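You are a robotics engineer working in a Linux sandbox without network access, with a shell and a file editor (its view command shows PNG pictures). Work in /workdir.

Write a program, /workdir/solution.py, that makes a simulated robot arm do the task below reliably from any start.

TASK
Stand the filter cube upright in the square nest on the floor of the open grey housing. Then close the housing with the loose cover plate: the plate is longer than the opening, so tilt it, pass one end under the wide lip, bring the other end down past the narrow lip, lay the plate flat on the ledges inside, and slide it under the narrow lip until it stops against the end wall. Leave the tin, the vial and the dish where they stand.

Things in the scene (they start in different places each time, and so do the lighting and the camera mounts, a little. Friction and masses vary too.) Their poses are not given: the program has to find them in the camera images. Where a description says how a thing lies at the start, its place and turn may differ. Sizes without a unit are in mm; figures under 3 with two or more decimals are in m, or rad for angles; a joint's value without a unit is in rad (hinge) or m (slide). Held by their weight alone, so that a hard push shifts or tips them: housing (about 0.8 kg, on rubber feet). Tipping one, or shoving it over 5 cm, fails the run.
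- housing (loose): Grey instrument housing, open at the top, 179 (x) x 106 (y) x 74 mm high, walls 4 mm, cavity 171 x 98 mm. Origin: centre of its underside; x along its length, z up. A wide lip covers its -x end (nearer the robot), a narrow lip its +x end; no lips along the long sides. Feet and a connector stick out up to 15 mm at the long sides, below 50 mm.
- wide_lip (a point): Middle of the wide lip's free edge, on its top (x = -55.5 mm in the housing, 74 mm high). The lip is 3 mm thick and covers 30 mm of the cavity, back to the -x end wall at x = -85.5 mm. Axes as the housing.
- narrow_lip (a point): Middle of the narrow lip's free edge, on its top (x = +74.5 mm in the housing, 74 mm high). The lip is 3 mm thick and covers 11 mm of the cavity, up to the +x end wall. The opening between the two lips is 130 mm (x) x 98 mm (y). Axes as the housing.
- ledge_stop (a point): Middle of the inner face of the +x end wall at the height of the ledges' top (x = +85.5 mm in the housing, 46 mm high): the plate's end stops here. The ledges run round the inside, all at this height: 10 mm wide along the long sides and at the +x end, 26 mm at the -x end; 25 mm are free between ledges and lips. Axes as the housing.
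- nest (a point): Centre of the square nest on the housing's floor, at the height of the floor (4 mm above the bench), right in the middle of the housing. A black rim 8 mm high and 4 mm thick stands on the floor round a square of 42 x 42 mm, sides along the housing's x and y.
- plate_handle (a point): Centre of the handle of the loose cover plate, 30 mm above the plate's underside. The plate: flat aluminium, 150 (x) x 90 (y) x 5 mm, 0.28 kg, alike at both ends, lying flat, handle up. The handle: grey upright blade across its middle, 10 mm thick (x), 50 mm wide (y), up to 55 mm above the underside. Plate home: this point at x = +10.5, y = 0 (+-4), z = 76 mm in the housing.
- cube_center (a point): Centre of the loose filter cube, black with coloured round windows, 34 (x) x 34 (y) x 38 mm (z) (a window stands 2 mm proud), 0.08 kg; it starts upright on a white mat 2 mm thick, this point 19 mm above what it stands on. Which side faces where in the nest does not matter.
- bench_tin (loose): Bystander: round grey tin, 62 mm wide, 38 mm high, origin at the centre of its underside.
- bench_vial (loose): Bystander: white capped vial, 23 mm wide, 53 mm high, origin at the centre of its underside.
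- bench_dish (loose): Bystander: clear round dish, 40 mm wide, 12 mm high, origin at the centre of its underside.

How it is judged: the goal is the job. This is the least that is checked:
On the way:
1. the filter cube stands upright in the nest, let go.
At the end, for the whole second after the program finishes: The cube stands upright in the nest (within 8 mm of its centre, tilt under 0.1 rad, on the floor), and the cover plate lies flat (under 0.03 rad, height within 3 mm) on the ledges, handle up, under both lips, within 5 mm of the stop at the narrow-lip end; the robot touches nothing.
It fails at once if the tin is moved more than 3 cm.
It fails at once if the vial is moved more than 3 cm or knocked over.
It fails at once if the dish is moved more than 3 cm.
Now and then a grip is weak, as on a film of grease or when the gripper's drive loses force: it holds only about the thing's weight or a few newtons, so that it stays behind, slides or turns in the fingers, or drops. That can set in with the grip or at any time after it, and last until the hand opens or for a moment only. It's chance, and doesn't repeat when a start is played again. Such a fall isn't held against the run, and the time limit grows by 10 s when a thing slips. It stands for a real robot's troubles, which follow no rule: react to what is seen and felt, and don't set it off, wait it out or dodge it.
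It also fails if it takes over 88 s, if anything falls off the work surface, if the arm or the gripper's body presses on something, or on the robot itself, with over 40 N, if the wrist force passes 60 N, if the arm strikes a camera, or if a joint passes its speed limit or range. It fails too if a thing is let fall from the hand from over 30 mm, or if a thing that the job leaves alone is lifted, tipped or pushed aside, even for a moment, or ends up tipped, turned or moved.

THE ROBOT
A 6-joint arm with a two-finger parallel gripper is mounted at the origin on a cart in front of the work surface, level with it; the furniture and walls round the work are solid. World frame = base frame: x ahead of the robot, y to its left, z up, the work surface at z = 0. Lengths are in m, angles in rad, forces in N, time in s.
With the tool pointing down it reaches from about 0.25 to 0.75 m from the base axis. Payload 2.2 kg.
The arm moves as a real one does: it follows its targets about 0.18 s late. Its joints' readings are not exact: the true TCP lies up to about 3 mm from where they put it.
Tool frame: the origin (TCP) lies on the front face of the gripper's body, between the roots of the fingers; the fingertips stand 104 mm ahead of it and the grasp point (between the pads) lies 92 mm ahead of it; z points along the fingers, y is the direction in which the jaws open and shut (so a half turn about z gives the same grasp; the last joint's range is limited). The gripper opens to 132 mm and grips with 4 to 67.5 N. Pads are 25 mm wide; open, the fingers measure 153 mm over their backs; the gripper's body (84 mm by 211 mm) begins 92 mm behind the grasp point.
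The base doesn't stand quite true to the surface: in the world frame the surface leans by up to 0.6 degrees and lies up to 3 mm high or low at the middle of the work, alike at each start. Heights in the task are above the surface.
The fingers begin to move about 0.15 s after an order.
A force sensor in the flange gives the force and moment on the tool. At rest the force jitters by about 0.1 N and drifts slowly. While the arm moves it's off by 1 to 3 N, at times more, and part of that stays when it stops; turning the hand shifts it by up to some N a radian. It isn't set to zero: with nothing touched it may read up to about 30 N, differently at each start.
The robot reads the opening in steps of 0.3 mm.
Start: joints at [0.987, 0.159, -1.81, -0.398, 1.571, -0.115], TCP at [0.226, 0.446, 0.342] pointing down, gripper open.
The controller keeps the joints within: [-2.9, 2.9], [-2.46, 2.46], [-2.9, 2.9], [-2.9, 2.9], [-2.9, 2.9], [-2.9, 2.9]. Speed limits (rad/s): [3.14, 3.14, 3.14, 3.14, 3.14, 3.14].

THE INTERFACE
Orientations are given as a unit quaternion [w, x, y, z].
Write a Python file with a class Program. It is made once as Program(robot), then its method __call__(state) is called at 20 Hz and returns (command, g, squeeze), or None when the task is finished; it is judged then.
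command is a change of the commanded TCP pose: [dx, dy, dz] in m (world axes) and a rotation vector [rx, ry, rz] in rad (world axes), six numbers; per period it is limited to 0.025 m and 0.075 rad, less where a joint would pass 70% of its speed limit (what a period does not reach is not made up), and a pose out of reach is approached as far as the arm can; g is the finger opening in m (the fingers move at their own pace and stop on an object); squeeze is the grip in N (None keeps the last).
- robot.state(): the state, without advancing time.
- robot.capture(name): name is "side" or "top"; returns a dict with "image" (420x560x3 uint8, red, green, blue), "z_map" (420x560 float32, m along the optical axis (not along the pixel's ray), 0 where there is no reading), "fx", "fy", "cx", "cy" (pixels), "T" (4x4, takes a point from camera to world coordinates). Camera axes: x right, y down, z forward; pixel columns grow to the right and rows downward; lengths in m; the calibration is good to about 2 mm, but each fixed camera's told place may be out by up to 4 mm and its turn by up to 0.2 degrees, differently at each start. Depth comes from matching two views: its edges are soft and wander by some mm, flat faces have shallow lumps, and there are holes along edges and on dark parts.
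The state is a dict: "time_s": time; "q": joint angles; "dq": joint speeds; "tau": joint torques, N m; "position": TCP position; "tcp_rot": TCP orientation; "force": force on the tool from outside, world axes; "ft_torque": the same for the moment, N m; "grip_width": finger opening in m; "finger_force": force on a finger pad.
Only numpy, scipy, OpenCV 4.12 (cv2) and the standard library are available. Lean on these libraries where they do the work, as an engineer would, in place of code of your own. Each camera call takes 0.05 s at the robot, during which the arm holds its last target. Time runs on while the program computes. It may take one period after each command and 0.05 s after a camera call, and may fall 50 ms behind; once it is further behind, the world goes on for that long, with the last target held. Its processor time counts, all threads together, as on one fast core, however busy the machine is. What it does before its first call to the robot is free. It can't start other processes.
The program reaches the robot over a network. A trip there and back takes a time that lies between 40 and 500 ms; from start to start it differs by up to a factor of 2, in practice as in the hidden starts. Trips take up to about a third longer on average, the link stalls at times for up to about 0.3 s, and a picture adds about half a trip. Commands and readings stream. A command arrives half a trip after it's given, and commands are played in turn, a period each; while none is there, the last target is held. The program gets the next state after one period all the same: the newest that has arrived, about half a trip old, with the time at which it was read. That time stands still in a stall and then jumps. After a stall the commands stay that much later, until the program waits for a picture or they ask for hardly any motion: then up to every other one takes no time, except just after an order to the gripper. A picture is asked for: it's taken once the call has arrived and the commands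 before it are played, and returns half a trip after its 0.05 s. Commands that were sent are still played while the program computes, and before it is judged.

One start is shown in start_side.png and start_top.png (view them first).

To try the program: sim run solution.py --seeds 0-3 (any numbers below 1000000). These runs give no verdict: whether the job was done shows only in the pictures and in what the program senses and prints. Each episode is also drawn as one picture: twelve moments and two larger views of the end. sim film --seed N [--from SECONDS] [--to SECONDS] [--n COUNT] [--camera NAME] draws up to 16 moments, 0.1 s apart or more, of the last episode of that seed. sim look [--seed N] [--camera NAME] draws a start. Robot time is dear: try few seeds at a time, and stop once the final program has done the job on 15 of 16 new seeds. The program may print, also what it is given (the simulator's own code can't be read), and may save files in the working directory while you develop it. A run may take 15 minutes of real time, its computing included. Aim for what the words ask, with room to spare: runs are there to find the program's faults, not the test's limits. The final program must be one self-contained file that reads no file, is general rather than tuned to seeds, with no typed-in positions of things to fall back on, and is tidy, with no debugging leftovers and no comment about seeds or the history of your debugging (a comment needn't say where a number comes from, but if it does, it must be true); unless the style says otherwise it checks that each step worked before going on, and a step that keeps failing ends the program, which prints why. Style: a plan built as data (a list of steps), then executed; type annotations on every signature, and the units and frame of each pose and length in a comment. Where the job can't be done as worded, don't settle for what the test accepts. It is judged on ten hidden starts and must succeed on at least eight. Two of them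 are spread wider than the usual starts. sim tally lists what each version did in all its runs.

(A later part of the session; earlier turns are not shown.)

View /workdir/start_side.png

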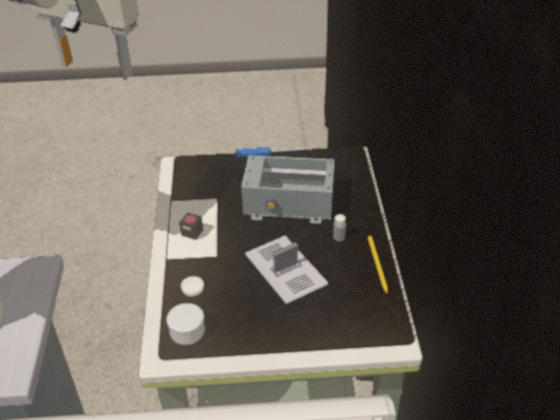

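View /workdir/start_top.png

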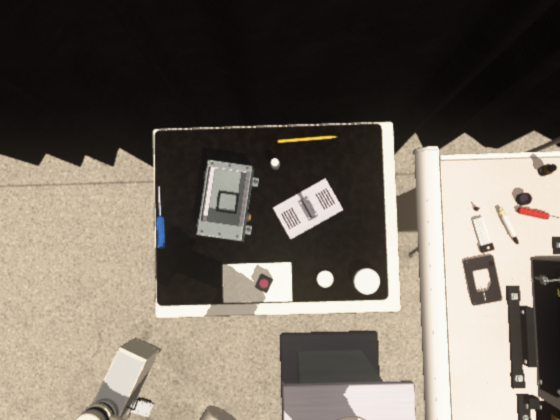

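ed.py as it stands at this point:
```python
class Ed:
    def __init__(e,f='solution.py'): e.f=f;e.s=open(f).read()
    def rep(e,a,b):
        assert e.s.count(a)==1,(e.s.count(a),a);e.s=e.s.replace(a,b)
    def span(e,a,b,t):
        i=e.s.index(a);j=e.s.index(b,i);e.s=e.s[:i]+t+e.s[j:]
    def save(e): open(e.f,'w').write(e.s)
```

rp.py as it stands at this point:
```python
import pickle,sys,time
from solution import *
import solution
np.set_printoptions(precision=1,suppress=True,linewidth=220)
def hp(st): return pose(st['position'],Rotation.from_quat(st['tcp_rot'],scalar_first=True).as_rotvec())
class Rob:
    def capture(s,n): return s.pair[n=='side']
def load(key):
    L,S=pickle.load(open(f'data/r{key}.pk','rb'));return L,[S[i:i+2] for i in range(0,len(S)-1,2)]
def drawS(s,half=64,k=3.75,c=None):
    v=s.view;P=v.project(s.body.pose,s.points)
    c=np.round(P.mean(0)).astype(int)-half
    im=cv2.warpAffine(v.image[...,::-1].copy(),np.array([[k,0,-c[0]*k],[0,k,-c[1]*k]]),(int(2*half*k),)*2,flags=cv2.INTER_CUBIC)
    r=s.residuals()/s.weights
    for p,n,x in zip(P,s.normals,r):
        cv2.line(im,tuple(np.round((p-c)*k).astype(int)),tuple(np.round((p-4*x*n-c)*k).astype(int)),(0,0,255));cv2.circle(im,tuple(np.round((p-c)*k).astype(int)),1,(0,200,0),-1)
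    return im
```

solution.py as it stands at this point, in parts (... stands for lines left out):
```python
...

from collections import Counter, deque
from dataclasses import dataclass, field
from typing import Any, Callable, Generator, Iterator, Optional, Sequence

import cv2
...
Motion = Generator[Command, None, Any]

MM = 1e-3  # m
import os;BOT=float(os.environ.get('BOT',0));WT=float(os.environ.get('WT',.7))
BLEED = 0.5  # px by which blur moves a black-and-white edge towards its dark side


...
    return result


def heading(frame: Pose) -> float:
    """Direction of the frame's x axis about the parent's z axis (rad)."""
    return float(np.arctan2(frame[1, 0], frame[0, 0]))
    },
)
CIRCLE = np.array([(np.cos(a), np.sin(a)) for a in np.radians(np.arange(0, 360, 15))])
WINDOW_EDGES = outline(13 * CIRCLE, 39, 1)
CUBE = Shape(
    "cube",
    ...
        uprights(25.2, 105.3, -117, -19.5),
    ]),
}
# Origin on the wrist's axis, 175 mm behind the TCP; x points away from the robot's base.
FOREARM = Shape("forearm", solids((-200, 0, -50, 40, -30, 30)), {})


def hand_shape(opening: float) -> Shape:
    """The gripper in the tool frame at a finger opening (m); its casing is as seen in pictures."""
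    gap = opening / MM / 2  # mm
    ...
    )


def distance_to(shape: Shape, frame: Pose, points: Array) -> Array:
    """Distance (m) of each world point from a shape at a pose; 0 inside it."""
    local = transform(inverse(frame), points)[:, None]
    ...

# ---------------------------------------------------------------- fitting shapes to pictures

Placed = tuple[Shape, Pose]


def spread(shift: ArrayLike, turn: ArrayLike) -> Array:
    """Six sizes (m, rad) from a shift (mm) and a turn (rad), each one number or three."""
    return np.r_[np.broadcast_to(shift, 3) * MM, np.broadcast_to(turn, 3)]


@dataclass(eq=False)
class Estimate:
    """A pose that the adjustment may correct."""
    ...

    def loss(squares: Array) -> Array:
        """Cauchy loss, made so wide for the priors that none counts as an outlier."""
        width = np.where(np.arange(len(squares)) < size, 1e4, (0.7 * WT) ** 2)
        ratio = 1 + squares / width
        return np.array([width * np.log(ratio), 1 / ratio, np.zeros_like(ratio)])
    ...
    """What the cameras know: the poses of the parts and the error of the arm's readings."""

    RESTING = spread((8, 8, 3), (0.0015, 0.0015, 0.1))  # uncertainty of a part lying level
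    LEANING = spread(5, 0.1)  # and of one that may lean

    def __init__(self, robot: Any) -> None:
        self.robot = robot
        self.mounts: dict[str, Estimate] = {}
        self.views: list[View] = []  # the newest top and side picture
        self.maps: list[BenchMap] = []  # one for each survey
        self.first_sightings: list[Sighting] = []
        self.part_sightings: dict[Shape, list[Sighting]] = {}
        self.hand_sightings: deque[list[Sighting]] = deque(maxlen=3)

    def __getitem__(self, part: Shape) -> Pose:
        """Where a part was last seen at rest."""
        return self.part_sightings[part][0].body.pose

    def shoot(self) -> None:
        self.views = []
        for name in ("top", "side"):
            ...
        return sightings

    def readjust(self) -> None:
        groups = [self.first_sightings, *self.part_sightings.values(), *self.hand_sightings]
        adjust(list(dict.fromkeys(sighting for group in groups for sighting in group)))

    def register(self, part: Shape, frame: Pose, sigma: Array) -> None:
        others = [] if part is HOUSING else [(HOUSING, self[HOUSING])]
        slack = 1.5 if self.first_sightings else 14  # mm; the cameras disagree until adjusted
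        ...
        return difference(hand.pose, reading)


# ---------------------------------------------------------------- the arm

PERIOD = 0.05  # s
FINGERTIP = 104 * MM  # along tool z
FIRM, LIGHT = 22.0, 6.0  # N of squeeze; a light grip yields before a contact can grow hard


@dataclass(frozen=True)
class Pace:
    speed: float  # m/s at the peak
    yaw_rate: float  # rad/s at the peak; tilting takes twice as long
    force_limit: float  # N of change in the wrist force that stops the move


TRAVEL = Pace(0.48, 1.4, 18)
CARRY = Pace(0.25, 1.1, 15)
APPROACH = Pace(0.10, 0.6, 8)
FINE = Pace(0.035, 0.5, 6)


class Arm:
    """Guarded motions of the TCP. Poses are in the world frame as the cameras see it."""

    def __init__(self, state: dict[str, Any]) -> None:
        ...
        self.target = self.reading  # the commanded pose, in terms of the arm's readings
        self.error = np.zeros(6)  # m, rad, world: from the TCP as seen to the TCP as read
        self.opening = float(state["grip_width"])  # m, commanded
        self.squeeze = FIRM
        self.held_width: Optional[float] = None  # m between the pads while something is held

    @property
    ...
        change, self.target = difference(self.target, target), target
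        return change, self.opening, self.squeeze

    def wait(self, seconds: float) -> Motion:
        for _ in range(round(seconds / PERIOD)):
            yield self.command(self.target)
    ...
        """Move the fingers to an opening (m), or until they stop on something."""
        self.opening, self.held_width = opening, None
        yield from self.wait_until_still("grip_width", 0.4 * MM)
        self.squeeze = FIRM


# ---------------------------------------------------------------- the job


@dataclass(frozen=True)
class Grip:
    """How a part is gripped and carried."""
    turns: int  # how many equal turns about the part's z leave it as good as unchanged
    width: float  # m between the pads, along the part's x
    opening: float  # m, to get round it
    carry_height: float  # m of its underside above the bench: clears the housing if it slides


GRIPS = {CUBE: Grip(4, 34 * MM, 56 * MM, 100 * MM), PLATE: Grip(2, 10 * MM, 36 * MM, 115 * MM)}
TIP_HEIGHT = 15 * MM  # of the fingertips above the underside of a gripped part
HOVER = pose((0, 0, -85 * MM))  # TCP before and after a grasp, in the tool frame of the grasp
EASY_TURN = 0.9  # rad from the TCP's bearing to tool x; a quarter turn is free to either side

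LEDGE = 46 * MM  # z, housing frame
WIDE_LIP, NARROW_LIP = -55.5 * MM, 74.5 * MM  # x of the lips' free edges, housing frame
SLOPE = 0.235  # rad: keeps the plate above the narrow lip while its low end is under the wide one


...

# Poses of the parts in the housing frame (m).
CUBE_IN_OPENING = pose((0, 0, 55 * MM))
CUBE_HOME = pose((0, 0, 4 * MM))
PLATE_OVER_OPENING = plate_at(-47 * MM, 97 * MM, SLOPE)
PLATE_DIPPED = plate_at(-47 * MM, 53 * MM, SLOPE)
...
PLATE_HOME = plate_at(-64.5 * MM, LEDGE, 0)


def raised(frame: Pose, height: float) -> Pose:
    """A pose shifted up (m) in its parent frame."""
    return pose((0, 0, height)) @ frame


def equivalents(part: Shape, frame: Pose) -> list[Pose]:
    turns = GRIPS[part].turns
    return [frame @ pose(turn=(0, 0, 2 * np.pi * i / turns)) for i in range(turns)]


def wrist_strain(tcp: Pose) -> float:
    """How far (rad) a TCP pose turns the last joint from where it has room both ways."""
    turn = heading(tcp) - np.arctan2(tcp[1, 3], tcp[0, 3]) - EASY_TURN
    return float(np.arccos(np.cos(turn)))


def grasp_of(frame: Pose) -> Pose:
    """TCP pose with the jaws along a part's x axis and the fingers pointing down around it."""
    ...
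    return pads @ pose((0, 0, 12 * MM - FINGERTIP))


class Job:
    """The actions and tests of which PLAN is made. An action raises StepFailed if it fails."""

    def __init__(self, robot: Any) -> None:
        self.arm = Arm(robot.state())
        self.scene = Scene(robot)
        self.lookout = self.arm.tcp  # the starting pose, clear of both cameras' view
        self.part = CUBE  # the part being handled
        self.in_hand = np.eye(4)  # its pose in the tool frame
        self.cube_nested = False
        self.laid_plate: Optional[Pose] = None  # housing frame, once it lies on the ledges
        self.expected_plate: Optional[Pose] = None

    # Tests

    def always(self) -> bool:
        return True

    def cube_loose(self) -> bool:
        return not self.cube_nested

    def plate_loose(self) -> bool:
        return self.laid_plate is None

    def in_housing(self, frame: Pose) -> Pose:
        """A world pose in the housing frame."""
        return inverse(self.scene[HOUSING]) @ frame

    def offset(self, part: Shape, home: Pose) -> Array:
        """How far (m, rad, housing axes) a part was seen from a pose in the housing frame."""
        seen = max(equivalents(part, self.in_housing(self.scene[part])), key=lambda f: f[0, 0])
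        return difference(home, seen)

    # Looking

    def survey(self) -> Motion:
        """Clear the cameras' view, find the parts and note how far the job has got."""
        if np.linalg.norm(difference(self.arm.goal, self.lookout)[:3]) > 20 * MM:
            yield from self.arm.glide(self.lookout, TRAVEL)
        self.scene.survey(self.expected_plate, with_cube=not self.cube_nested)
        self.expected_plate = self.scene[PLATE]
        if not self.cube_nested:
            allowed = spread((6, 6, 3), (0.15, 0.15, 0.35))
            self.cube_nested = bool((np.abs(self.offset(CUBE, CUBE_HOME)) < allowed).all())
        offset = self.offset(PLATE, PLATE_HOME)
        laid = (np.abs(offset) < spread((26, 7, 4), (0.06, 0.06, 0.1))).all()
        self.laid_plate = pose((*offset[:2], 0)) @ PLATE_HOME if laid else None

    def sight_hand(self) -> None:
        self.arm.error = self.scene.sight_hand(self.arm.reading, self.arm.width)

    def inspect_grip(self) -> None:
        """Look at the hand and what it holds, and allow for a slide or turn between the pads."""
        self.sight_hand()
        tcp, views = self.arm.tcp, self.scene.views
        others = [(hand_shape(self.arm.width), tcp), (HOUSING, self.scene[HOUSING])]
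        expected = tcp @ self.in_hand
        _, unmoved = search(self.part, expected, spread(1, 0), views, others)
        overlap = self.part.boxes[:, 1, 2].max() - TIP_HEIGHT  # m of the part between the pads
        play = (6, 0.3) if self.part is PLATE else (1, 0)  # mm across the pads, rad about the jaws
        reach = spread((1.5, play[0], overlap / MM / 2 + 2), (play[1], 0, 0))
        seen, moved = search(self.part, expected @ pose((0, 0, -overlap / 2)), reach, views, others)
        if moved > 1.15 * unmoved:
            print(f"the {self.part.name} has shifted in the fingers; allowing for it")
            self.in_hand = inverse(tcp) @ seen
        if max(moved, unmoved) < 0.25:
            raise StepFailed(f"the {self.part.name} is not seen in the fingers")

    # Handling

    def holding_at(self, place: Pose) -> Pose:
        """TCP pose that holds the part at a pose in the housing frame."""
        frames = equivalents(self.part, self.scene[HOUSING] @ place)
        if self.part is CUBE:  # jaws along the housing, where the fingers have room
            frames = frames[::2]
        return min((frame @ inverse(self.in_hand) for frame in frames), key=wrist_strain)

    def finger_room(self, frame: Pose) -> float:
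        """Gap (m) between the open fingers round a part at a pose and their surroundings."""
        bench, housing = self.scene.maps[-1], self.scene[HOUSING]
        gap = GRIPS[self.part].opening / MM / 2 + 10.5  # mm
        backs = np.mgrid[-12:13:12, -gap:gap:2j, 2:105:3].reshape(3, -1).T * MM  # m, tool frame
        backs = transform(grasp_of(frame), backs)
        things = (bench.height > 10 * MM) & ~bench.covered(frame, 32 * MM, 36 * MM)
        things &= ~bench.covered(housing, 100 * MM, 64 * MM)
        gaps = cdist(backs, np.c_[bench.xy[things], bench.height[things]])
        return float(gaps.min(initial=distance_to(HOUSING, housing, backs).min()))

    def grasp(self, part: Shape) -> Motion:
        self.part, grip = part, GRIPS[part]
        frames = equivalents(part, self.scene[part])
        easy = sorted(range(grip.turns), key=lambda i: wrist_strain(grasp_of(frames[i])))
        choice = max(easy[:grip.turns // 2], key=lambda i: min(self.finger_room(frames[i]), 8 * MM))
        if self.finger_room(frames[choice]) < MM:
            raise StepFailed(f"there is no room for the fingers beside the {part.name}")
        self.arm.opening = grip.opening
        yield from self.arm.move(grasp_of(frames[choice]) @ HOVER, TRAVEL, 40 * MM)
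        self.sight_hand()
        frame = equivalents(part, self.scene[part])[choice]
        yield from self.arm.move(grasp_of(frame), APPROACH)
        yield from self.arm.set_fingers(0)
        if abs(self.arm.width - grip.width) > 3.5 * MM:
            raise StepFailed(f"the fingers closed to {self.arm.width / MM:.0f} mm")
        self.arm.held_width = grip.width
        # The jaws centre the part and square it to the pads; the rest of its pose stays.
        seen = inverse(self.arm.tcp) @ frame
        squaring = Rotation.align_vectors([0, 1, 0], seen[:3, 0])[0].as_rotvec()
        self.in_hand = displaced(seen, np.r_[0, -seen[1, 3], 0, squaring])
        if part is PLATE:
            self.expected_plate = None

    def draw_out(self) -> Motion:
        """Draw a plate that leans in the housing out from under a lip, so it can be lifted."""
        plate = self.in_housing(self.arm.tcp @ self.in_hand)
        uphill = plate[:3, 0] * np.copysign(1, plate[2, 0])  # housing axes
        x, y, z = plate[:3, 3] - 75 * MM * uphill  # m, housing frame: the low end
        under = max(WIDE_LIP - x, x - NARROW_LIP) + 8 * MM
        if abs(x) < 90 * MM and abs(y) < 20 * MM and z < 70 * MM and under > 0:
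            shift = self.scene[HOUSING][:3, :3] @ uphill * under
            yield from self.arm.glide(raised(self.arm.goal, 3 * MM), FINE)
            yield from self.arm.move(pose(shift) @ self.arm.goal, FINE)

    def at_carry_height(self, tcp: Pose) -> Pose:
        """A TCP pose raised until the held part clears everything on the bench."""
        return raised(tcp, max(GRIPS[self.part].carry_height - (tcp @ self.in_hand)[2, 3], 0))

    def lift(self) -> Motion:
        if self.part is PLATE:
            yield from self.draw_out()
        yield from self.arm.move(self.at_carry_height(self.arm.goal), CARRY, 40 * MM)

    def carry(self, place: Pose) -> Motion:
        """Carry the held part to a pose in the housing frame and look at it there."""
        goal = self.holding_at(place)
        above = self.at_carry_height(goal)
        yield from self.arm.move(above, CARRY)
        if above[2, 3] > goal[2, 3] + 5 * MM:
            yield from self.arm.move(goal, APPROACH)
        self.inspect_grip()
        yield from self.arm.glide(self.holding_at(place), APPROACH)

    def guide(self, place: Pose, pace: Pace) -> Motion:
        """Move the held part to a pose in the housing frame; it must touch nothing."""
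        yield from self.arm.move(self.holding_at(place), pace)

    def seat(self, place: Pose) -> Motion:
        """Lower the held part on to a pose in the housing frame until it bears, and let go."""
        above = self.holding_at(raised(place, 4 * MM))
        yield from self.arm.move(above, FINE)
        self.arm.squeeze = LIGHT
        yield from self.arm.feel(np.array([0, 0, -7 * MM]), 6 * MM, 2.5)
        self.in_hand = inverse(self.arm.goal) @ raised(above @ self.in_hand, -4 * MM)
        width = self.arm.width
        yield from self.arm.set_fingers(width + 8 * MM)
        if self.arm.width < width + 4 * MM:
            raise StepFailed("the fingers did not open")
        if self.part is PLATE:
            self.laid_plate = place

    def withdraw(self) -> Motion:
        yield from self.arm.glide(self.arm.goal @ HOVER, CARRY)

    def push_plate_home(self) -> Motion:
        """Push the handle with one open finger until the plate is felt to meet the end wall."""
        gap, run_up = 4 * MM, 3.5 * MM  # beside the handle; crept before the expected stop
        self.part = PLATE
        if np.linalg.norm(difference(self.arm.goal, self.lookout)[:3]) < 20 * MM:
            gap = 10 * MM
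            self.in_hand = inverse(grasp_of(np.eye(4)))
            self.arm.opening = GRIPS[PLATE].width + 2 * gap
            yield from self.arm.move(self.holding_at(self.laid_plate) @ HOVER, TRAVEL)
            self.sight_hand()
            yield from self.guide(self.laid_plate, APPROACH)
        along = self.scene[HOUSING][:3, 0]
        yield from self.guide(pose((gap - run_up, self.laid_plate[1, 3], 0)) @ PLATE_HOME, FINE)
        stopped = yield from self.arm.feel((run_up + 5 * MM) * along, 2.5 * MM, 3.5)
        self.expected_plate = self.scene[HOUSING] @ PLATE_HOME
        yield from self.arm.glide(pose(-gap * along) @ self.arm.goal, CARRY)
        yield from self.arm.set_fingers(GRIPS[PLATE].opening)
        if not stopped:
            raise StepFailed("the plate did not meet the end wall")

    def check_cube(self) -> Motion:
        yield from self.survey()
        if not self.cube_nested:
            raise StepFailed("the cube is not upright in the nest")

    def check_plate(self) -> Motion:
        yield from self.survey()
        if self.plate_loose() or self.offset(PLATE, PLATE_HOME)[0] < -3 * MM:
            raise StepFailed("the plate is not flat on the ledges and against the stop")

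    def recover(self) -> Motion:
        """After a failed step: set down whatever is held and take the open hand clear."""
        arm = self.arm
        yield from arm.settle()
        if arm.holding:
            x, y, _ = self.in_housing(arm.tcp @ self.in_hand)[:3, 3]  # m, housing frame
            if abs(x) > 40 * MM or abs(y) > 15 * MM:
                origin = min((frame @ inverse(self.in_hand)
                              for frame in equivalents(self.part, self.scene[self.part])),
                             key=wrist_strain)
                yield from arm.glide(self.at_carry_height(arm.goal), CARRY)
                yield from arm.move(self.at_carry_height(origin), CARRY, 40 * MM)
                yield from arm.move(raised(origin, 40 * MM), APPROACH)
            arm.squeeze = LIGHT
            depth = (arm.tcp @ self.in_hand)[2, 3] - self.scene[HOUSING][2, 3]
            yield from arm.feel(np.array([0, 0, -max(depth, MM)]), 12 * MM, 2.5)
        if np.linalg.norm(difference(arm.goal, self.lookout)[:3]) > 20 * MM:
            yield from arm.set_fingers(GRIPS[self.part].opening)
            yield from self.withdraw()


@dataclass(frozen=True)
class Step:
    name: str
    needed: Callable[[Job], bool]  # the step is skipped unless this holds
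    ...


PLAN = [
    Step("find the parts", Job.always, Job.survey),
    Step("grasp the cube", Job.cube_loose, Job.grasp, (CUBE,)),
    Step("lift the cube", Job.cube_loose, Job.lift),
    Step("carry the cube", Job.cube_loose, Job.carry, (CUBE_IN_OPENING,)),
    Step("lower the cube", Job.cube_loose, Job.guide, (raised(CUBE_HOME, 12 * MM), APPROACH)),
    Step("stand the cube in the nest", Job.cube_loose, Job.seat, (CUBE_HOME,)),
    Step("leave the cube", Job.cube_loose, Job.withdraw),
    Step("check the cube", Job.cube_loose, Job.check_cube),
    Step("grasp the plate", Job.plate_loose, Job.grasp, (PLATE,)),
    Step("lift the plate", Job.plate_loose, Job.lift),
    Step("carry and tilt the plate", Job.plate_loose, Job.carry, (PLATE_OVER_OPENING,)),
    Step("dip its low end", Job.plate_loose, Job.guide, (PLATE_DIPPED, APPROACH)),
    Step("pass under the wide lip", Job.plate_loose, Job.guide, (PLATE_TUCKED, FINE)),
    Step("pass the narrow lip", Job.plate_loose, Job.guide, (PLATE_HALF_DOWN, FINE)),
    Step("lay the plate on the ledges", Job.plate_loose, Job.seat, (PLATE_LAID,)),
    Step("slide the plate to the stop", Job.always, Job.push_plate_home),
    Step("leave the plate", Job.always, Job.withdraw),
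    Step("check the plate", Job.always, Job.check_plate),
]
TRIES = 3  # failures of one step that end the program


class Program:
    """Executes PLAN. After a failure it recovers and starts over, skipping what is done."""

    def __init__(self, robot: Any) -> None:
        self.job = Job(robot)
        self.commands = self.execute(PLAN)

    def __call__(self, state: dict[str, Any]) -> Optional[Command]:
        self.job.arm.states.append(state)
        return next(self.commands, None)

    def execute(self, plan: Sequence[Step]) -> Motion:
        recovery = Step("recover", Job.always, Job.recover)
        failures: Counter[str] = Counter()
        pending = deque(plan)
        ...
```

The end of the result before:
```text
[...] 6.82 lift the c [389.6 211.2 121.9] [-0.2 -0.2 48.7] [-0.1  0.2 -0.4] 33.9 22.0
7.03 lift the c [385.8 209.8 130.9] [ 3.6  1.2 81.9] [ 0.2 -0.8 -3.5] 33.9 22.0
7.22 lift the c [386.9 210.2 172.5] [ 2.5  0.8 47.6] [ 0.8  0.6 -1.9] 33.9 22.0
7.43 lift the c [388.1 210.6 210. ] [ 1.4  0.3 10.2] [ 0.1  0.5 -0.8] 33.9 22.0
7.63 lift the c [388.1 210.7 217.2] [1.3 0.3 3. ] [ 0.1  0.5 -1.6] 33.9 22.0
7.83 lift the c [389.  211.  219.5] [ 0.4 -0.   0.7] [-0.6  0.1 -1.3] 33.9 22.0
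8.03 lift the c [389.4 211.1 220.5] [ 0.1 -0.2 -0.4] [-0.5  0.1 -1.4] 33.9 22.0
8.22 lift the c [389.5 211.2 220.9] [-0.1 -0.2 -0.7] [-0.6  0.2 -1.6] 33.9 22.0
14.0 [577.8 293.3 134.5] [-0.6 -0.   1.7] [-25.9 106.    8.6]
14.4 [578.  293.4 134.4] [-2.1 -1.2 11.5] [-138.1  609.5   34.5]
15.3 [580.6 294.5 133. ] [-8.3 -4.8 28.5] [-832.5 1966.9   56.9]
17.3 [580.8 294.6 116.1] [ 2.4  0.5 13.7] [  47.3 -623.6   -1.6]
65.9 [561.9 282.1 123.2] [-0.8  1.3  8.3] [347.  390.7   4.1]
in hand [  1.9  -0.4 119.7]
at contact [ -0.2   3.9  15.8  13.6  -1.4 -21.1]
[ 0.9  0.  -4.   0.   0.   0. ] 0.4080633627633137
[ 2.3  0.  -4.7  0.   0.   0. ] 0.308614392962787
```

```bash
cd /workdir; python3 - <<'E'
from ed import Ed
e=Ed()
e.rep("import os;BOT=float(os.environ.get('BOT',0));WT=float(os.environ.get('WT',.7))\n","")
e.rep("BOT, 1","0, 1");e.rep("2 * WT *","1.4 *");e.rep("(0.7 * WT) ** 2","0.25");e.rep("13 * CIRCLE","11.5 * CIRCLE")
e.span("def hand_shape","def distance_to",'''def robot_at(tcp: Pose, opening: float) -> list[Placed]:
    """The gripper and the forearm at a TCP pose and a finger opening (m)."""
    gap = opening / MM / 2  # mm
    boxes = solids(  # tool frame
        (-25.2, 25.2, -105.3, 105.3, -117, -19.5),  # casing
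        (-58, -25, -18, 18, -35, 5),  # bracket on its side
        (-32, 32, -32, 32, -200, -117),  # wrist
        (-12.5, 12.5, gap, gap + 10.5, 0, 104), (-12.5, 12.5, -gap - 10.5, -gap, 0, 104),  # fingers
    )
    wrist = tcp[:3, 3] - 175 * MM * tcp[:3, 2]  # m, world
    forearm = pose(wrist, (0, 0, np.arctan2(wrist[1], wrist[0])))
    return [(Shape("gripper", boxes, CASING_EDGES), tcp), (FOREARM, forearm)]


''')
e.rep("# Origin on the wrist's axis, 175 mm behind the TCP; x points away from the robot's base.","# The forearm's origin is in the wrist; its x points away from the robot's base.")
e.rep("(-200, 0, -50, 40, -30, 30)","(-200, 0, -38, 38, -30, 30)")
e.rep("\nPlaced = tuple[Shape, Pose]\n","")
e.rep("def line(","Placed = tuple[Shape, Pose]\n\n\ndef line(")
e.span("    def register(","# ---------------------------------------------------------------- the arm",'''    def register(self, part: Shape, frame: Pose, sigma: Array,
                 model: Optional[Shape] = None) -> None:
        """Measure a part near a pose, by the edges of `model` if its own are unclear."""
        others = [] if part is HOUSING else [(HOUSING, self[HOUSING])]
        slack = 1.5 if self.first_sightings else 14  # mm; the cameras disagree until adjusted
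        self.part_sightings[part] = self.sight(model or part, Estimate(frame, sigma), slack, others)

    def survey(self, with_cube: bool) -> None:
        """Find the parts, with the arm out of the way."""
        self.shoot()
        self.maps.append(BenchMap(self.views[0]))
        views = self.views if self.first_sightings else self.views[:1]
        self.find_housing(views)
        self.find_plate(views)
        if with_cube:
            self.find_cube(views)
        if not self.first_sightings:
            self.first_sightings = dict(self.part_sightings)
        self.readjust()

    def find_housing(self, views: Sequence[View]) -> None:
        guesses = [self.maps[-1].housing()] + ([self[HOUSING]] if self.first_sightings else [])
        reach = spread((12, 12, 0), (0, 0, 0.1))
        fits = [search(HOUSING, guess, reach, views) for guess in guesses]
        frame, quality = max(fits, key=lambda fit: fit[1])
        if quality < 0.3:
            raise StepFailed("the housing is not in view")
        # It is measured best while it is empty, so that fit is kept unless it has been moved.
        if not self.first_sightings or not close(self[HOUSING], frame, spread(1.5, 0.015)):
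            self.register(HOUSING, frame, self.RESTING)

    def find_cube(self, views: Sequence[View]) -> None:
        guess, housing = self.maps[-1].cube(), self[HOUSING]
        others = [(HOUSING, housing)]
        if close(housing, guess, spread((90, 53, np.inf), np.inf)):
            # Its outline merges with the nest's black rim, so the window has to place it.
            guess[:3, :3] = housing[:3, :3]
            guess[2, 3] = max(guess[2, 3], housing[2, 3] + 4 * MM)
            guess, _ = search(WINDOW, guess, spread((5, 5, 12), 0), views, others)
            frame, _ = search(CUBE, guess, spread(0, (0, 0, 0.8)), views, others)
            self.register(CUBE, frame, spread(8, 0.001), WINDOW)
        else:
            guess[2, 3] = 2 * MM
            frame, _ = search(CUBE, guess, spread((5, 5, 0), (0, 0, 0.8)), views, others)
            self.register(CUBE, frame, self.RESTING)

    def plate_guesses(self) -> Iterator[tuple[Pose, Array, Array]]:
        """Where the plate may be: a pose, the reach of the search and the uncertainty."""
        bench, housing = self.maps[-1], self[HOUSING]
        plane = bench.raised_plane(self.maps[0])
        if plane is not None:
            on_ledges = housing @ pose((0, 0, LEDGE))
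            yield on_ledges, spread((13, 4, 0), (0, 0, 0.06)), self.ON_LEDGES
            reach = spread((14, 10, 4), (0.08, 0.08, 0.15))
            yield bench.plate(plane, bench.bench), reach, self.LEANING
        clear = ~bench.covered(housing, 98 * MM, 62 * MM)
        on_bench = bench.plate(np.array([0, 0, 5 * MM]), clear)
        yield on_bench, spread((12, 12, 0), (0, 0, 0.12)), self.RESTING

    def find_plate(self, views: Sequence[View]) -> None:
        housing = self[HOUSING]
        for guess, reach, sigma in self.plate_guesses():
            frame, quality = search(PLATE, guess, reach, views, [(HOUSING, housing)])
            if quality > 0.35 and self.maps[-1].plate_support(frame, housing) > 0.8:
                self.register(PLATE, frame, sigma)
                return
        raise StepFailed("the plate is not in view with its handle up")

    def sight_hand(self, reading: Pose, opening: float) -> Array:
        """Error of the arm's reading: its difference (m, rad, world) from the TCP as seen."""
        self.shoot()
        hand = Estimate(reading, spread(0.6, 0.0015))
        (gripper, _), forearm = robot_at(reading, opening)
        slack = 3 if self.hand_sightings else 14  # mm
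        self.hand_sightings.append(self.sight(gripper, hand, slack, [forearm]))
        self.readjust()
        return difference(hand.pose, reading)

    def sight_held(self, part: Shape, expected: Pose, robot: Sequence[Placed]) -> Optional[Pose]:
        """Pose of a held part in the newest pictures if it has slid or turned, or else None."""
        others = [*robot, (HOUSING, self[HOUSING])]
        _, unmoved = search(part, expected, spread(1.2, 0), self.views, others)
        across, turn = (6, 0.3) if part is PLATE else (0.5, 0)  # mm, rad of play between the pads
        reach = spread((1.2, across, 8), (turn, 0, 0))
        slides = np.arange(6 * MM, part.boxes[:, 1, 2].max() - TIP_HEIGHT, 14 * MM)
        fits = [search(part, expected @ pose((0, 0, -s)), reach, self.views, others) for s in slides]
        frame, quality = max(fits, key=lambda fit: fit[1])
        if max(quality, unmoved) < 0.2:
            raise StepFailed(f"the {part.name} is not seen in the fingers")
        return frame if quality > 1.15 * unmoved else None


''')
e.rep('''    LEANING = spread(5, 0.1)  # and of one that may lean
''','''    ON_LEDGES = spread((5, 2, 0.5), (0.0015, 0.0015, 0.03))  # of the plate inside the housing
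    LEANING = spread(5, 0.1)  # of a part that may lean
''')
e.rep("self.first_sightings: list[Sighting] = []","self.first_sightings: dict[Shape, list[Sighting]] = {}")
e.rep("deque(maxlen=3)","deque(maxlen=5)")
e.rep("groups = [self.first_sightings, *self.part_sightings.values(), *self.hand_sightings]\n        adjust(list(dict.fromkeys(sighting for group in groups for sighting in group)))",
"parts = [*self.first_sightings.values(), *self.part_sightings.values()]\n        adjust(list(dict.fromkeys(chain(*parts, *self.hand_sightings))))")
e.rep("from typing","from itertools import chain\nfrom typing")
e.rep('''    def shoot(self)''','''    def origin(self, part: Shape) -> Pose:
        """Where a part was first seen."""
        return self.first_sightings[part][0].body.pose

    def shoot(self)''')
e.span("def spread(","@dataclass(eq=False)","")
e.rep("def heading(",'''def raised(frame: Pose, height: float) -> Pose:
    """A pose shifted up (m) in its parent frame."""
    return pose((0, 0, height)) @ frame


def spread(shift: ArrayLike, turn: ArrayLike) -> Array:
    """Six sizes (m, rad) from a shift (mm) and a turn (rad), each one number or three."""
    return np.r_[np.broadcast_to(shift, 3) * MM, np.broadcast_to(turn, 3)]


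def close(frame: Pose, other: Pose, limits: Array) -> bool:
    """Whether `other` is within six limits (m, rad, in the axes of `frame`) of `frame`."""
    return bool((np.abs(difference(np.eye(4), inverse(frame) @ other)) < limits).all())


def heading(''')
i=e.s.rindex("def raised(frame");e.s=e.s[:i]+e.s[e.s.index("def equivalents",i):]
e.rep("TIP_HEIGHT = 15 * MM  # of the fingertips above the underside of a gripped part\n","")
e.rep('''LEDGE = 46 * MM  # z, housing frame
WIDE_LIP, NARROW_LIP = -55.5 * MM, 74.5 * MM  # x of the lips' free edges, housing frame
''',"")
e.rep("FINGERTIP = 104 * MM  # along tool z\n","")
e.rep("BLEED = 0.5",'''LEDGE = 46 * MM  # z of the ledges' top, housing frame
WIDE_LIP, NARROW_LIP = -55.5 * MM, 74.5 * MM  # x of the lips' free edges, housing frame
FINGERTIP = 104 * MM  # z of the fingertips, tool frame
TIP_HEIGHT = 15 * MM  # z of the fingertips in the frame of a gripped part
BLEED = 0.5''')

# ---- arm
e.rep("FIRM, LIGHT = 22.0, 6.0  # N of squeeze; a light grip yields before a contact can grow hard\n",
"LIGHT_SQUEEZE = 6.0  # N: a part slides in such a grip before a contact can grow hard\nLEVER = np.array([1, 1, 1, 0.15, 0.15, 0.15])  # m at the held part per m or rad at the TCP\n")
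e.span("TRAVEL = Pace","class Arm",'''TRAVEL = Pace(0.48, 1.4, 18)
CARRY = Pace(0.25, 1.1, 18)
APPROACH = Pace(0.10, 0.6, 8)
LOWER = Pace(0.07, 0.5, 6)
FINE = Pace(0.035, 0.5, 6)


''')
e.rep("        self.squeeze = FIRM\n        self.held","        self.squeeze = LIGHT_SQUEEZE\n        self.held")
e.span("    def wait(self","# ---------------------------------------------------------------- the job",'''    def wait_until_still(self, key: str = "position", tolerance: float = 0.3 * MM) -> Motion:
        """Wait out the delay of the last command, then until a reading (m) stops changing."""
        start = self.states[-1]["time_s"]
        for period in range(round(3 / PERIOD)):
            yield self.command(self.target)
            first, last = self.states[0]["time_s"], self.states[-1]["time_s"]
            fresh = period >= 10 and last > start + 0.55 and last > first + 0.14
            if fresh and np.ptp([state[key] for state in self.states], axis=0).max() < tolerance:
                return

    def check_grip(self) -> Motion:
        if self.held_width is not None and not self.holding:
            yield from self.halt()
            raise StepFailed("the part slipped out of the fingers")

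    def halt(self, retreat: ArrayLike = 0) -> Motion:
        """Take back the commands that ran ahead of the arm, and `retreat` (m, rad, world) more."""
        start, change = self.target, difference(self.target, self.reading) + retreat
        count = 1 + int(np.max(np.abs(change) / spread(12, 0.025)))
        for share in np.arange(1, count + 1) / count:
            yield self.command(displaced(start, share * change))

    def sweep(self, change: Array, pace: Pace) -> Motion:
        """Move the target by `change` (m, rad, world), starting and stopping smoothly."""
        start = self.target
        speeds = np.minimum(pace.speed, (np.inf, np.inf, 0.25))
        rates = np.r_[speeds, np.multiply(pace.yaw_rate, (0.5, 0.5, 1))]
        count = max(4, int(np.ceil(1.5 * np.linalg.norm(change / rates) / PERIOD)))
        for time in np.arange(1, count + 1) / count:
            yield self.command(displaced(start, time * time * (3 - 2 * time) * change))

    def glide(self, goal: Pose, pace: Pace, settle: bool = False) -> Motion:
        """Send the TCP along a line to a pose, watching the grip and the wrist force."""
        change, rest = difference(self.target, displaced(goal, self.error)), self.force(3)
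        for command in chain(self.sweep(change, pace), self.wait_until_still() if settle else ()):
            yield command
            yield from self.check_grip()
            if np.linalg.norm(self.force(2) - rest) > pace.force_limit:
                yield from self.halt(-change * 3 * MM / max(np.linalg.norm(change * LEVER), MM))
                raise StepFailed("the hand met something on its way")

    def resync(self) -> float:
        """At rest, write off motion that the controller left out; returns how much (m)."""
        miss = float(np.linalg.norm(difference(self.target, self.reading) * LEVER))
        if miss < 3.5 * MM:  # joint friction alone leaves up to this
            return 0.0
        self.target = self.reading
        return miss

    def move(self, goal: Pose, pace: Pace, shortfall: float = 0) -> Motion:
        """Bring the TCP to rest at a pose, or within `shortfall` (m) if that is out of reach."""
        for _ in range(3):
            yield from self.glide(goal, pace, settle=True)
            if self.resync() <= shortfall:
                return
        raise StepFailed("the arm cannot reach the pose")

    def feel(self, travel: Array, speed: float, threshold: float) -> Motion:
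        """Creep (m/s) by up to `travel` (m, world); returns whether a force (N) opposed it."""
        start, rest, length = self.target, self.force(4), np.linalg.norm(travel)
        for distance in np.arange(0, length + 0.6 * speed, speed * PERIOD):
            yield self.command(pose(travel * min(distance / length, 1)) @ start)
            yield from self.check_grip()
            if (rest - self.force(2)) @ travel / length > threshold:
                yield from self.halt()
                return True
        return False

    def set_fingers(self, opening: float) -> Motion:
        """Move the fingers to an opening (m), or until they stop on something."""
        self.opening, self.held_width = opening, None
        before = self.width
        for _ in range(3):
            yield from self.wait_until_still("grip_width", 0.4 * MM)
            if abs(self.width - before) > 2 * MM or abs(self.width - opening) < 2 * MM:
                return
        raise StepFailed("the fingers do not move")


''')

# ---- job
e.rep('''    carry_height: float''','''    squeeze: float  # N: several times its weight, yet it slides before the wrist is overloaded
    carry_height: float''')
e.span("GRIPS = {","HOVER =",'''GRIPS = {
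    CUBE: Grip(turns=4, width=34 * MM, opening=56 * MM, squeeze=9, carry_height=100 * MM),
    PLATE: Grip(turns=2, width=10 * MM, opening=36 * MM, squeeze=15, carry_height=115 * MM),
}
RELEASE_GAP = 6 * MM  # between each pad and a part that has been let go
''')
e.span("class Job:","@dataclass(frozen=True)\nclass Step",'''class Job:
    """The actions and tests of which PLAN is made. An action raises StepFailed if it fails."""

    def __init__(self, robot: Any) -> None:
        self.arm = Arm(robot.state())
        self.scene = Scene(robot)
        self.lookout = self.arm.tcp  # the starting pose, clear of both cameras' view
        self.part = CUBE  # the part being handled
        self.in_hand = np.eye(4)  # its pose in the tool frame
        self.cube_seated = False  # whether the hand has stood it on the nest's floor
        self.cube_nested = False  # whether it has been seen there
        self.laid_plate: Optional[Pose] = None  # housing frame, once it lies on the ledges

    # Tests

    def always(self) -> bool:
        return True

    def cube_loose(self) -> bool:
        return not self.cube_nested

    def cube_stranded(self) -> bool:
        """Whether it has fallen on to the housing, where it may lean without that being seen."""
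        footprint = spread((90, 53, np.inf), np.inf)
        return self.cube_loose() and close(self.scene[HOUSING], self.scene[CUBE], footprint)

    def plate_loose(self) -> bool:
        return self.laid_plate is None

    def at_lookout(self) -> bool:
        return close(self.lookout, self.arm.goal, spread(20, 0.2))

    def in_housing(self, frame: Pose) -> Pose:
        """A world pose in the housing frame."""
        return inverse(self.scene[HOUSING]) @ frame

    def offset(self, part: Shape, home: Pose) -> Array:
        """How far (m, rad, housing axes) a part was seen from a pose in the housing frame."""
        seen = max(equivalents(part, self.in_housing(self.scene[part])), key=lambda f: f[0, 0])
        return difference(home, seen)

    # Looking

    def survey(self) -> Motion:
        """Clear the cameras' view, find the parts and note how far the job has got."""
        if not self.at_lookout():
            yield from self.arm.glide(self.lookout, TRAVEL)
        self.scene.survey(with_cube=self.cube_loose())
        if self.cube_loose():
            # A cube that leans on the rim holds its window 3 mm high, one on top of it 8 mm.
            allowed = spread((6, 6, 5 if self.cube_seated else 1.8), np.inf)
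            self.cube_nested = bool((np.abs(self.offset(CUBE, CUBE_HOME)) < allowed).all())
        offset = self.offset(PLATE, PLATE_HOME)
        laid = (np.abs(offset) < spread((26, 7, 4), (0.06, 0.06, 0.1))).all()
        self.laid_plate = pose((offset[0], 0, 0)) @ PLATE_HOME if laid else None

    def check_cube(self) -> Motion:
        yield from self.survey()
        if self.cube_loose():
            raise StepFailed("the cube is not upright in the nest")

    def check_plate(self) -> Motion:
        yield from self.survey()
        if self.plate_loose() or self.offset(PLATE, PLATE_HOME)[0] < -2.5 * MM:
            raise StepFailed("the plate is not flat on the ledges and against the stop")

    def sight_hand(self) -> None:
        self.arm.error = self.scene.sight_hand(self.arm.reading, self.arm.width)

    def align(self, place: Pose) -> Motion:
        """Look at the hand and the held part, and correct it to a pose in the housing frame."""
        self.sight_hand()
        tcp = self.arm.tcp
        seen = self.scene.sight_held(self.part, tcp @ self.in_hand, robot_at(tcp, self.arm.width))
        if seen is not None:
            print(f"the {self.part.name} has shifted in the fingers; allowing for it")
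            self.in_hand = inverse(tcp) @ seen
            yield from self.guide(place, FINE)

    # Handling

    def holding_at(self, place: Pose) -> Pose:
        """TCP pose that holds the part at a pose in the housing frame, or a half turn from it."""
        frame = self.scene[HOUSING] @ place
        choices = [frame @ pose(turn=(0, 0, turn)) @ inverse(self.in_hand) for turn in (0, np.pi)]
        return min(choices, key=wrist_strain)

    def finger_room(self, frame: Pose) -> float:
        """Gap (m) between the open fingers round the part at a pose and their surroundings."""
        bench, housing = self.scene.maps[-1], self.scene[HOUSING]
        gap = GRIPS[self.part].opening / MM / 2 + 10.5  # mm
        backs = np.mgrid[-12:13:12, -gap:gap:2j, 2:105:3].reshape(3, -1).T * MM  # m, tool frame
        backs = transform(grasp_of(frame), backs)
        itself = bench.covered(frame, *(self.part.boxes[0, 1, :2] + 18 * MM))
        things = (bench.height > 10 * MM) & ~itself & ~bench.covered(housing, 100 * MM, 64 * MM)
        gaps = cdist(backs, np.c_[bench.xy[things], bench.height[things]])
        return float(gaps.min(initial=distance_to(HOUSING, housing, backs).min()))

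    def grasp(self, part: Shape) -> Motion:
        """Hover over a part, tie the cameras to the arm there, and close the fingers on it."""
        self.part, self.cube_seated, grip = part, False, GRIPS[part]
        frames = equivalents(part, self.scene[part])
        easy = sorted(range(grip.turns), key=lambda i: wrist_strain(grasp_of(frames[i])))
        choice = max(easy[:grip.turns // 2], key=lambda i: min(self.finger_room(frames[i]), 8 * MM))
        if self.finger_room(frames[choice]) < MM or frames[choice][2, 2] < np.cos(0.7):
            raise StepFailed(f"the fingers cannot get at the {part.name}")
        self.arm.opening, self.arm.squeeze = grip.opening, grip.squeeze
        yield from self.arm.move(grasp_of(frames[choice]) @ HOVER, TRAVEL, 25 * MM)
        self.sight_hand()
        frame = equivalents(part, self.scene[part])[choice]
        yield from self.arm.move(grasp_of(frame), APPROACH)
        yield from self.arm.set_fingers(0)
        if abs(self.arm.width - grip.width) > 4 * MM:
            raise StepFailed(f"the fingers closed to {self.arm.width / MM:.0f} mm")
        self.arm.held_width = grip.width
        # The jaws centre the part and square it to the pads; the rest of its pose stays.
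        seen = inverse(self.arm.tcp) @ frame  # tool frame
        squaring = Rotation.align_vectors([0, 1, 0], seen[:3, 0])[0].as_rotvec()
        self.in_hand = displaced(seen, np.r_[0, -seen[1, 3], 0, squaring])

    def draw_out(self) -> Motion:
        """If the held plate leans with an end under a lip, draw it out so it can be lifted."""
        plate = self.in_housing(self.arm.tcp @ self.in_hand)
        uphill = plate[:3, 0] * np.copysign(1, plate[2, 0])  # housing axes
        x, y, z = plate[:3, 3] - 75 * MM * uphill  # m, housing frame: the low end
        under = max(WIDE_LIP - x, x - NARROW_LIP) + 8 * MM
        if abs(x) < 90 * MM and abs(y) < 20 * MM and z < 70 * MM and under > 0:
            shift = self.scene[HOUSING][:3, :3] @ uphill * under  # m, world
            slow = replace(FINE, force_limit=CARRY.force_limit)
            yield from self.arm.glide(raised(self.arm.goal, 4 * MM), slow)
            yield from self.arm.move(pose(shift) @ self.arm.goal, slow)

    def at_carry_height(self, tcp: Pose) -> Pose:
        """A TCP pose raised until the held part clears everything on the bench."""
        return raised(tcp, max(GRIPS[self.part].carry_height - (tcp @ self.in_hand)[2, 3], 0))

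    def lift(self) -> Motion:
        yield from self.arm.move(self.at_carry_height(self.arm.goal), LIFT, 25 * MM)

    def carry(self, place: Pose) -> Motion:
        """Carry the lifted part over to a pose in the housing frame, and down to it."""
        goal = self.holding_at(place)
        above = self.at_carry_height(goal)
        yield from self.arm.move(above, CARRY)
        if above[2, 3] > goal[2, 3] + 5 * MM:
            yield from self.arm.move(goal, APPROACH)

    def guide(self, place: Pose, pace: Pace) -> Motion:
        """Move the held part straight to a pose in the housing frame; it must touch nothing."""
        yield from self.arm.move(self.holding_at(place), pace)

    def let_down(self, depth: float, speed: float) -> Motion:
        """Lower the held part (m/s) until it bears, by `depth` (m) at most, and let go."""
        self.arm.squeeze = LIGHT_SQUEEZE
        yield from self.arm.feel(np.array([0, 0, -depth]), speed, 2.5)
        yield from self.arm.set_fingers(self.arm.width + 2 * RELEASE_GAP)
        self.arm.squeeze = GRIPS[self.part].squeeze

    def seat(self, place: Pose) -> Motion:
        """Set the held part down at a pose in the housing frame."""
        yield from self.guide(raised(place, 3 * MM), FINE)
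        yield from self.let_down(7 * MM, 6 * MM)
        if self.part is CUBE:
            self.cube_seated = True
        else:
            self.laid_plate = place

    def put_back(self) -> Motion:
        """Set the lifted part down where it was first seen."""
        yield from self.carry(self.in_housing(raised(self.scene.origin(self.part), 20 * MM)))
        yield from self.let_down(25 * MM, 15 * MM)

    def withdraw(self) -> Motion:
        yield from self.arm.glide(self.arm.goal @ HOVER, LIFT)

    def straddle_handle(self) -> Motion:
        """Bring the open fingers down round the handle of the plate on the ledges."""
        self.part, self.in_hand = PLATE, inverse(grasp_of(np.eye(4)))
        self.arm.opening = GRIPS[PLATE].width + 2 * RELEASE_GAP
        self.arm.squeeze = GRIPS[PLATE].squeeze
        yield from self.arm.move(self.holding_at(self.laid_plate) @ HOVER, TRAVEL)
        yield from self.guide(self.laid_plate, APPROACH)

    def push_plate_home(self) -> Motion:
        """Push the handle with one open finger until the plate is felt to meet the end wall."""
        gap = (self.arm.width - GRIPS[PLATE].width) / 2  # m between the pad and the handle
        run_up = 2.5 * MM  # crept before the expected stop
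        along = self.scene[HOUSING][:3, 0]
        yield from self.guide(pose((gap - run_up, 0, 0)) @ PLATE_HOME, FINE)
        stopped = yield from self.arm.feel((run_up + 5 * MM) * along, 2.5 * MM, 3)
        yield from self.arm.glide(pose(-gap * along) @ self.arm.goal, CARRY)
        self.arm.opening = GRIPS[PLATE].opening
        if not stopped:
            raise StepFailed("the plate did not meet the end wall")

    def recover(self) -> Motion:
        """After a failed step: set down whatever is held and take the open hand clear."""
        if self.at_lookout():
            return
        yield from self.arm.wait_until_still()
        self.arm.resync()
        x, y, z = self.in_housing(self.arm.tcp @ self.in_hand)[:3, 3]  # m, housing frame
        if not self.arm.holding:
            yield from self.arm.set_fingers(GRIPS[self.part].width + 2 * RELEASE_GAP)
        elif abs(x) < 40 * MM and abs(y) < 15 * MM:
            floor = LEDGE if self.part is PLATE else CUBE_HOME[2, 3]  # m, housing frame
            yield from self.let_down(max(z - floor, 0) + 3 * MM, 15 * MM)
        else:
            yield from self.lift()
            yield from self.put_back()
        if self.arm.goal[2, 3] - FINGERTIP < 140 * MM:  # else the fingers are above everything
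            yield from self.withdraw()


''')
e.rep("APPROACH = Pace","LIFT = Pace(0.18, 0.6, 18)\nAPPROACH = Pace")
e.span("PLAN = [","TRIES =",'''PLAN = [
    Step("find the parts", Job.always, Job.survey),

    Step("grasp the fallen cube", Job.cube_stranded, Job.grasp, (CUBE,)),
    Step("lift the fallen cube", Job.cube_stranded, Job.lift),
    Step("stand it back on its mat", Job.cube_stranded, Job.put_back),
    Step("leave the mat", Job.cube_stranded, Job.withdraw),
    Step("find the cube again", Job.cube_stranded, Job.survey),

    Step("grasp the cube", Job.cube_loose, Job.grasp, (CUBE,)),
    Step("lift the cube", Job.cube_loose, Job.lift),
    Step("carry the cube", Job.cube_loose, Job.carry, (CUBE_IN_OPENING,)),
    Step("align the cube", Job.cube_loose, Job.align, (CUBE_IN_OPENING,)),
    Step("lower the cube", Job.cube_loose, Job.guide, (CUBE_OVER_RIM, LOWER)),
    Step("stand the cube in the nest", Job.cube_loose, Job.seat, (CUBE_HOME,)),
    Step("leave the cube", Job.cube_loose, Job.withdraw),
    Step("check the cube", Job.cube_loose, Job.check_cube),

    Step("grasp the plate", Job.plate_loose, Job.grasp, (PLATE,)),
    Step("free the plate", Job.plate_loose, Job.draw_out),
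    Step("lift the plate", Job.plate_loose, Job.lift),
    Step("carry and tilt the plate", Job.plate_loose, Job.carry, (PLATE_OVER_OPENING,)),
    Step("align the plate", Job.plate_loose, Job.align, (PLATE_OVER_OPENING,)),
    Step("dip its low end", Job.plate_loose, Job.guide, (PLATE_DIPPED, LOWER)),
    Step("pass under the wide lip", Job.plate_loose, Job.guide, (PLATE_TUCKED, FINE)),
    Step("align it under the lip", Job.plate_loose, Job.align, (PLATE_TUCKED,)),
    Step("pass the narrow lip", Job.plate_loose, Job.guide, (PLATE_HALF_DOWN, FINE)),
    Step("lay the plate on the ledges", Job.plate_loose, Job.seat, (PLATE_LAID,)),

    Step("reach for the handle", Job.at_lookout, Job.straddle_handle),
    Step("slide the plate to the stop", Job.always, Job.push_plate_home),
    Step("leave the plate", Job.always, Job.withdraw),
    Step("check the plate", Job.always, Job.check_plate),
]
''')
e.rep("CUBE_HOME = pose","CUBE_OVER_RIM = pose((0, 0, 16 * MM))\nCUBE_HOME = pose")
e.save()
E
cat > t9.py <<'E'
from rp import *
_s=solution.search
def sr(shape,g,r,v,o=()):
    f,q=_s(shape,g,r,v,o)
    if len(o)==3 or (shape in(PLATE,HOUSING) and len(v)==2 and 'v' in sys.argv[1]): print('       ',shape.name,round(q,2),difference(np.eye(4),inverse(g)@f)*1e3)
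    return f,q
solution.search=sr
for key in sys.argv[2:]:
    L,P=load(key);r=Rob();r.state=lambda:L[0];j=Job(r);sc=j.scene;print(key);cov=False
    for p in P:
        r.pair=p;st=p[0]['st'];n=p[0]['step'];t=st['time_s']
        try:
          if n.startswith(('find','check')):
            sc.survey(not cov);print(f'{t:.0f}',n,sc[HOUSING][:3,3]*1e3,'C',j.offset(CUBE,CUBE_HOME)*1e3,'P',j.offset(PLATE,PLATE_HOME)*1e3,round(sc.maps[-1].plate_support(sc[PLATE],sc[HOUSING]),2))
          else:
            err=sc.sight_hand(hp(st),st['grip_width']);part=CUBE if 'cube' in n else PLATE;cov|=part is PLATE
            if n.startswith('grasp'):
                g=[l for l in L if l['time_s']>t and not l['step'].startswith('grasp')]
                if not g: break
                seen=max([inverse(displaced(hp(g[0]),-err))@f for f in equivalents(part,sc[part])],key=lambda f:f[1,0])
                ih=displaced(seen,np.r_[0,-seen[1,3],0,Rotation.align_vectors([0,1,0],seen[:3,0])[0].as_rotvec()])
            else:
                tcp=displaced(hp(st),-err);x=sc.sight_held(part,tcp@ih,robot_at(tcp,st['grip_width']));print(f'{t:.0f}',n,'shift',x is not None and difference(tcp@ih,x)*1e3)
        except StepFailed as x: print(f'{t:.0f}',n,x)
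E
OMP_NUM_THREADS=1 python3 t9.py q 499497 501749 501734 503531
```

```text
499497
0 find the parts [544.3  25.9  -0. ] C [-160.6  139.1   -3.7    0.    -0.1  325.3] P [ 15.7 283.1 -46.8   0.1  -0.1 928.1] 0.94
        cube 0.48 [ 0.  -1.   0.9 -0.  -0.  -0. ]
        cube 0.48 [-0.2 -0.2  6.3 -0.  -0.  -0. ]
        cube 0.31 [-0.8  0.5  8.  -0.  -0.  -0. ]
13 carry the cube shift False
21 check the cube [541.7  25.6  -0.1] C [   0.8   -0.9   -1.     0.    -0.  -131.2] P [ 15.7 282.9 -46.8   0.1  -0.1 927.7] 0.95
        plate 0.54 [ 0.1 -0.  -1.   0.   0.   0. ]
        plate 0.55 [-0.3  0.9  3.9 22.1  0.   0. ]
        plate 0.33 [  -1.2   -0.3    7.9 -188.2    0.     0. ]
        plate 0.23 [ -1.2   2.3   8.  296.6   0.    0. ]
34 carry and tilt the plate shift False
51 check the plate [541.5  26.   -0.3] C [   0.7   -0.9   -1.     0.    -0.  -130.7] P [-0.1  0.2  0.5 -0.1  0.1 -1.3] 0.93
501749
0 find the parts [550.5 326.4  -1.3] C [-165.7 -110.    -3.1   -0.     0.    37.6] P [ -36.7 -253.5  -45.4   -0.1    0.2 -495.9] 1.0
        cube 0.47 [ 0.4  0.2 -0.4  0.   0.  -0. ]
        cube 0.47 [ 0.7 -0.2  5.7  0.   0.  -0. ]
        cube 0.24 [ 1.1  0.4  8.   0.   0.  -0. ]
13 carry the cube shift False
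21 check the cube [549.9 325.6  -0.7] C [ 0.   1.6 -1.2 -0.   0.   0. ] P [ -36.7 -253.5  -45.2   -0.     0.1 -497.3] 1.0
22 find the parts [549.9 325.6  -0.6] C [-0.   1.6 -1.  -0.  -0.   0. ] P [ -36.7 -253.5  -45.2   -0.1    0.1 -495.7] 0.98
        cube 0.45 [-0.5 -0.8 -0.6  0.  -0.  -0. ]
        cube 0.46 [-0.2 -0.   4.5  0.  -0.  -0. ]
        cube 0.31 [ 1.1  0.5  8.   0.  -0.  -0. ]
34 carry the cube shift False
43 find the parts [545.2 324.5  -0.9] C [  9.6   7.7   6.4  -0.1  -0.  -46.3] P [ -29.8 -253.5  -44.8   -0.1    0.1 -486.9] 1.0
        cube 0.48 [ 1.   0.5 -1.1  0.  -0.  -0. ]
        cube 0.47 [ 0.9  0.3  5.5  0.  -0.  -0. ]
        cube 0.25 [ 1.2  0.5  8.   0.  -0.  -0. ]
54 carry the cube shift False
61 check the cube [545.1 324.6  -1.1] C [ 1.3 -0.5 -1.1 -0.  -0.  -0. ] P [ -29.7 -253.4  -45.    -0.1    0.  -487. ] 0.95
63 find the parts [545.1 324.6  -1.1] C [ 1.5 -0.3 -1.3 -0.   0.  96.1] P [ -29.7 -253.4  -44.9   -0.1    0.  -487.1] 1.0
        cube 0.5 [-0.2 -0.1 -0.1  0.   0.   0. ]
        cube 0.5 [0.  0.  6.2 0.  0.  0. ]
        cube 0.34 [ 0.4 -0.5  8.   0.   0.   0. ]
74 carry the cube shift False
83 check the cube [545.  324.3  -1. ] C [ 0.2 -2.9  3.   0.  -0.  -1.2] P [ -29.7 -253.5  -44.8   -0.1    0.  -486.4] 0.98
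501734
0 find the parts [579.1 288.2  -1. ] C [-191.5  -70.4   -2.6    0.2    0.    96.4] P [  17.7 -207.7  -44.9    0.3    0.1 -130.2] 0.97
        cube 0.45 [ 0.3 -1.2 -1.2  0.   0.   0. ]
        cube 0.47 [0.1 0.4 3.  0.  0.  0. ]
        cube 0.28 [0.5 0.5 8.  0.  0.  0. ]
12 carry the cube shift False
20 find the parts [577.7 291.7  -0.8] C [   1.2    1.    -1.5   -0.    -0.  -112.3] P [  17.7 -207.6  -45.1    0.2    0.1 -130.4] 0.97
31 find the parts [577.6 291.8  -0.8] C [ -3.7  -0.4  -1.7  -0.    0.  292.1] P [  17.8 -207.5  -45.2    0.2    0.  -130.6] 0.98
        cube 0.55 [ 0.1  1.2  0.8 -0.   0.   0. ]
        cube 0.52 [ 0.3  0.5  7.8 -0.   0.   0. ]
        cube 0.42 [ 1.1  0.5  8.  -0.   0.   0. ]
43 carry the cube shift False
51 find the parts [560.9 288.3  -1. ] C [ 13.5  12.4   5.9   0.1   0.1 -16.2] P [  36.4 -204.2  -45.     0.1    0.2 -120.8] 0.98
        cube 0.47 [-0.1  0.6 -0.4 -0.   0.  -0. ]
        cube 0.47 [-0.1  0.4  5.8 -0.   0.  -0. ]
        cube 0.27 [ 0.8  0.4  8.  -0.   0.  -0. ]
62 carry the cube shift False
69 check the cube [560.9 288.3  -1. ] C [  0.4   2.3  -1.3  -0.    0.  -45. ] P [  36.4 -204.2  -45.1    0.1    0.2 -121.1] 0.99
70 find the parts [560.9 288.3  -1. ] C [  0.6   2.4  -1.4  -0.    0.  -44.9] P [  36.5 -204.2  -45.1    0.1    0.2 -121.4] 0.96
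        plate 0.48 [ 0.4 -0.4 -1.   0.   0.  -0. ]
        plate 0.48 [  0.7  -1.    5.6 -22.9   0.   -0. ]
        plate 0.41 [  -0.3   -1.9    8.  -274.2    0.     0. ]
        plate 0.26 [  -1.2   -2.6    7.9 -293.3    0.     0. ]
81 carry and tilt the plate shift False
96 check the plate [560.9 288.1  -0.9] C [  0.6   2.4  -1.3  -0.    0.  -45.3] P [-0.5  1.8 -0.4 -0.1 -0.1 -2. ] 0.96
503531
0 find the parts [577.6  82.5  -1.1] C [-209.1   95.1   -3.4   -0.    -0.  -375.8] P [ -79.   190.   -46.4    0.1    0.1 -975.2] 0.99
        cube 0.48 [ 0.6 -1.2  0.1 -0.  -0.   0. ]
        cube 0.48 [ 0.5 -0.5  5.5 -0.  -0.   0. ]
        cube 0.25 [-0.7  0.4  7.9 -0.  -0.   0. ]
13 carry the cube shift False
20 check the cube [579.5  82.8  -0.5] C [   0.4    2.4   -0.6   -0.     0.  -100.2] P [ -79.   189.9  -46.6    0.1    0.  -975.4] 1.0
21 find the parts [579.5  82.8  -0.5] C [  0.4   2.4  -0.7  -0.   -0.  -17.9] P [ -78.9  189.9  -46.5    0.1    0.  -976. ] 1.0
32 find the parts [579.2  83.   -0.5] C [  0.4   2.4  -0.7  -0.   -0.  -17.7] P [ -80.4  190.   -46.6    0.1    0.  -972.7] 1.0
        plate 0.58 [ 0.1 -0.  -1.   0.   0.  -0. ]
        plate 0.58 [ 0.3  0.8  4.3  7.7  0.  -0. ]
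        plate 0.4 [  -1.2    0.3    8.  -190.1    0.     0. ]
        plate 0.26 [  -1.2    5.9    8.  -299.8    0.     0. ]
43 carry and tilt the plate shift False
58 check the plate [579.   83.3  -0.3] C [  0.3   2.4  -0.7   0.   -0.  -17.5] P [-0.   2.4 -0.1  0.   0.  -0.2] 0.91
```

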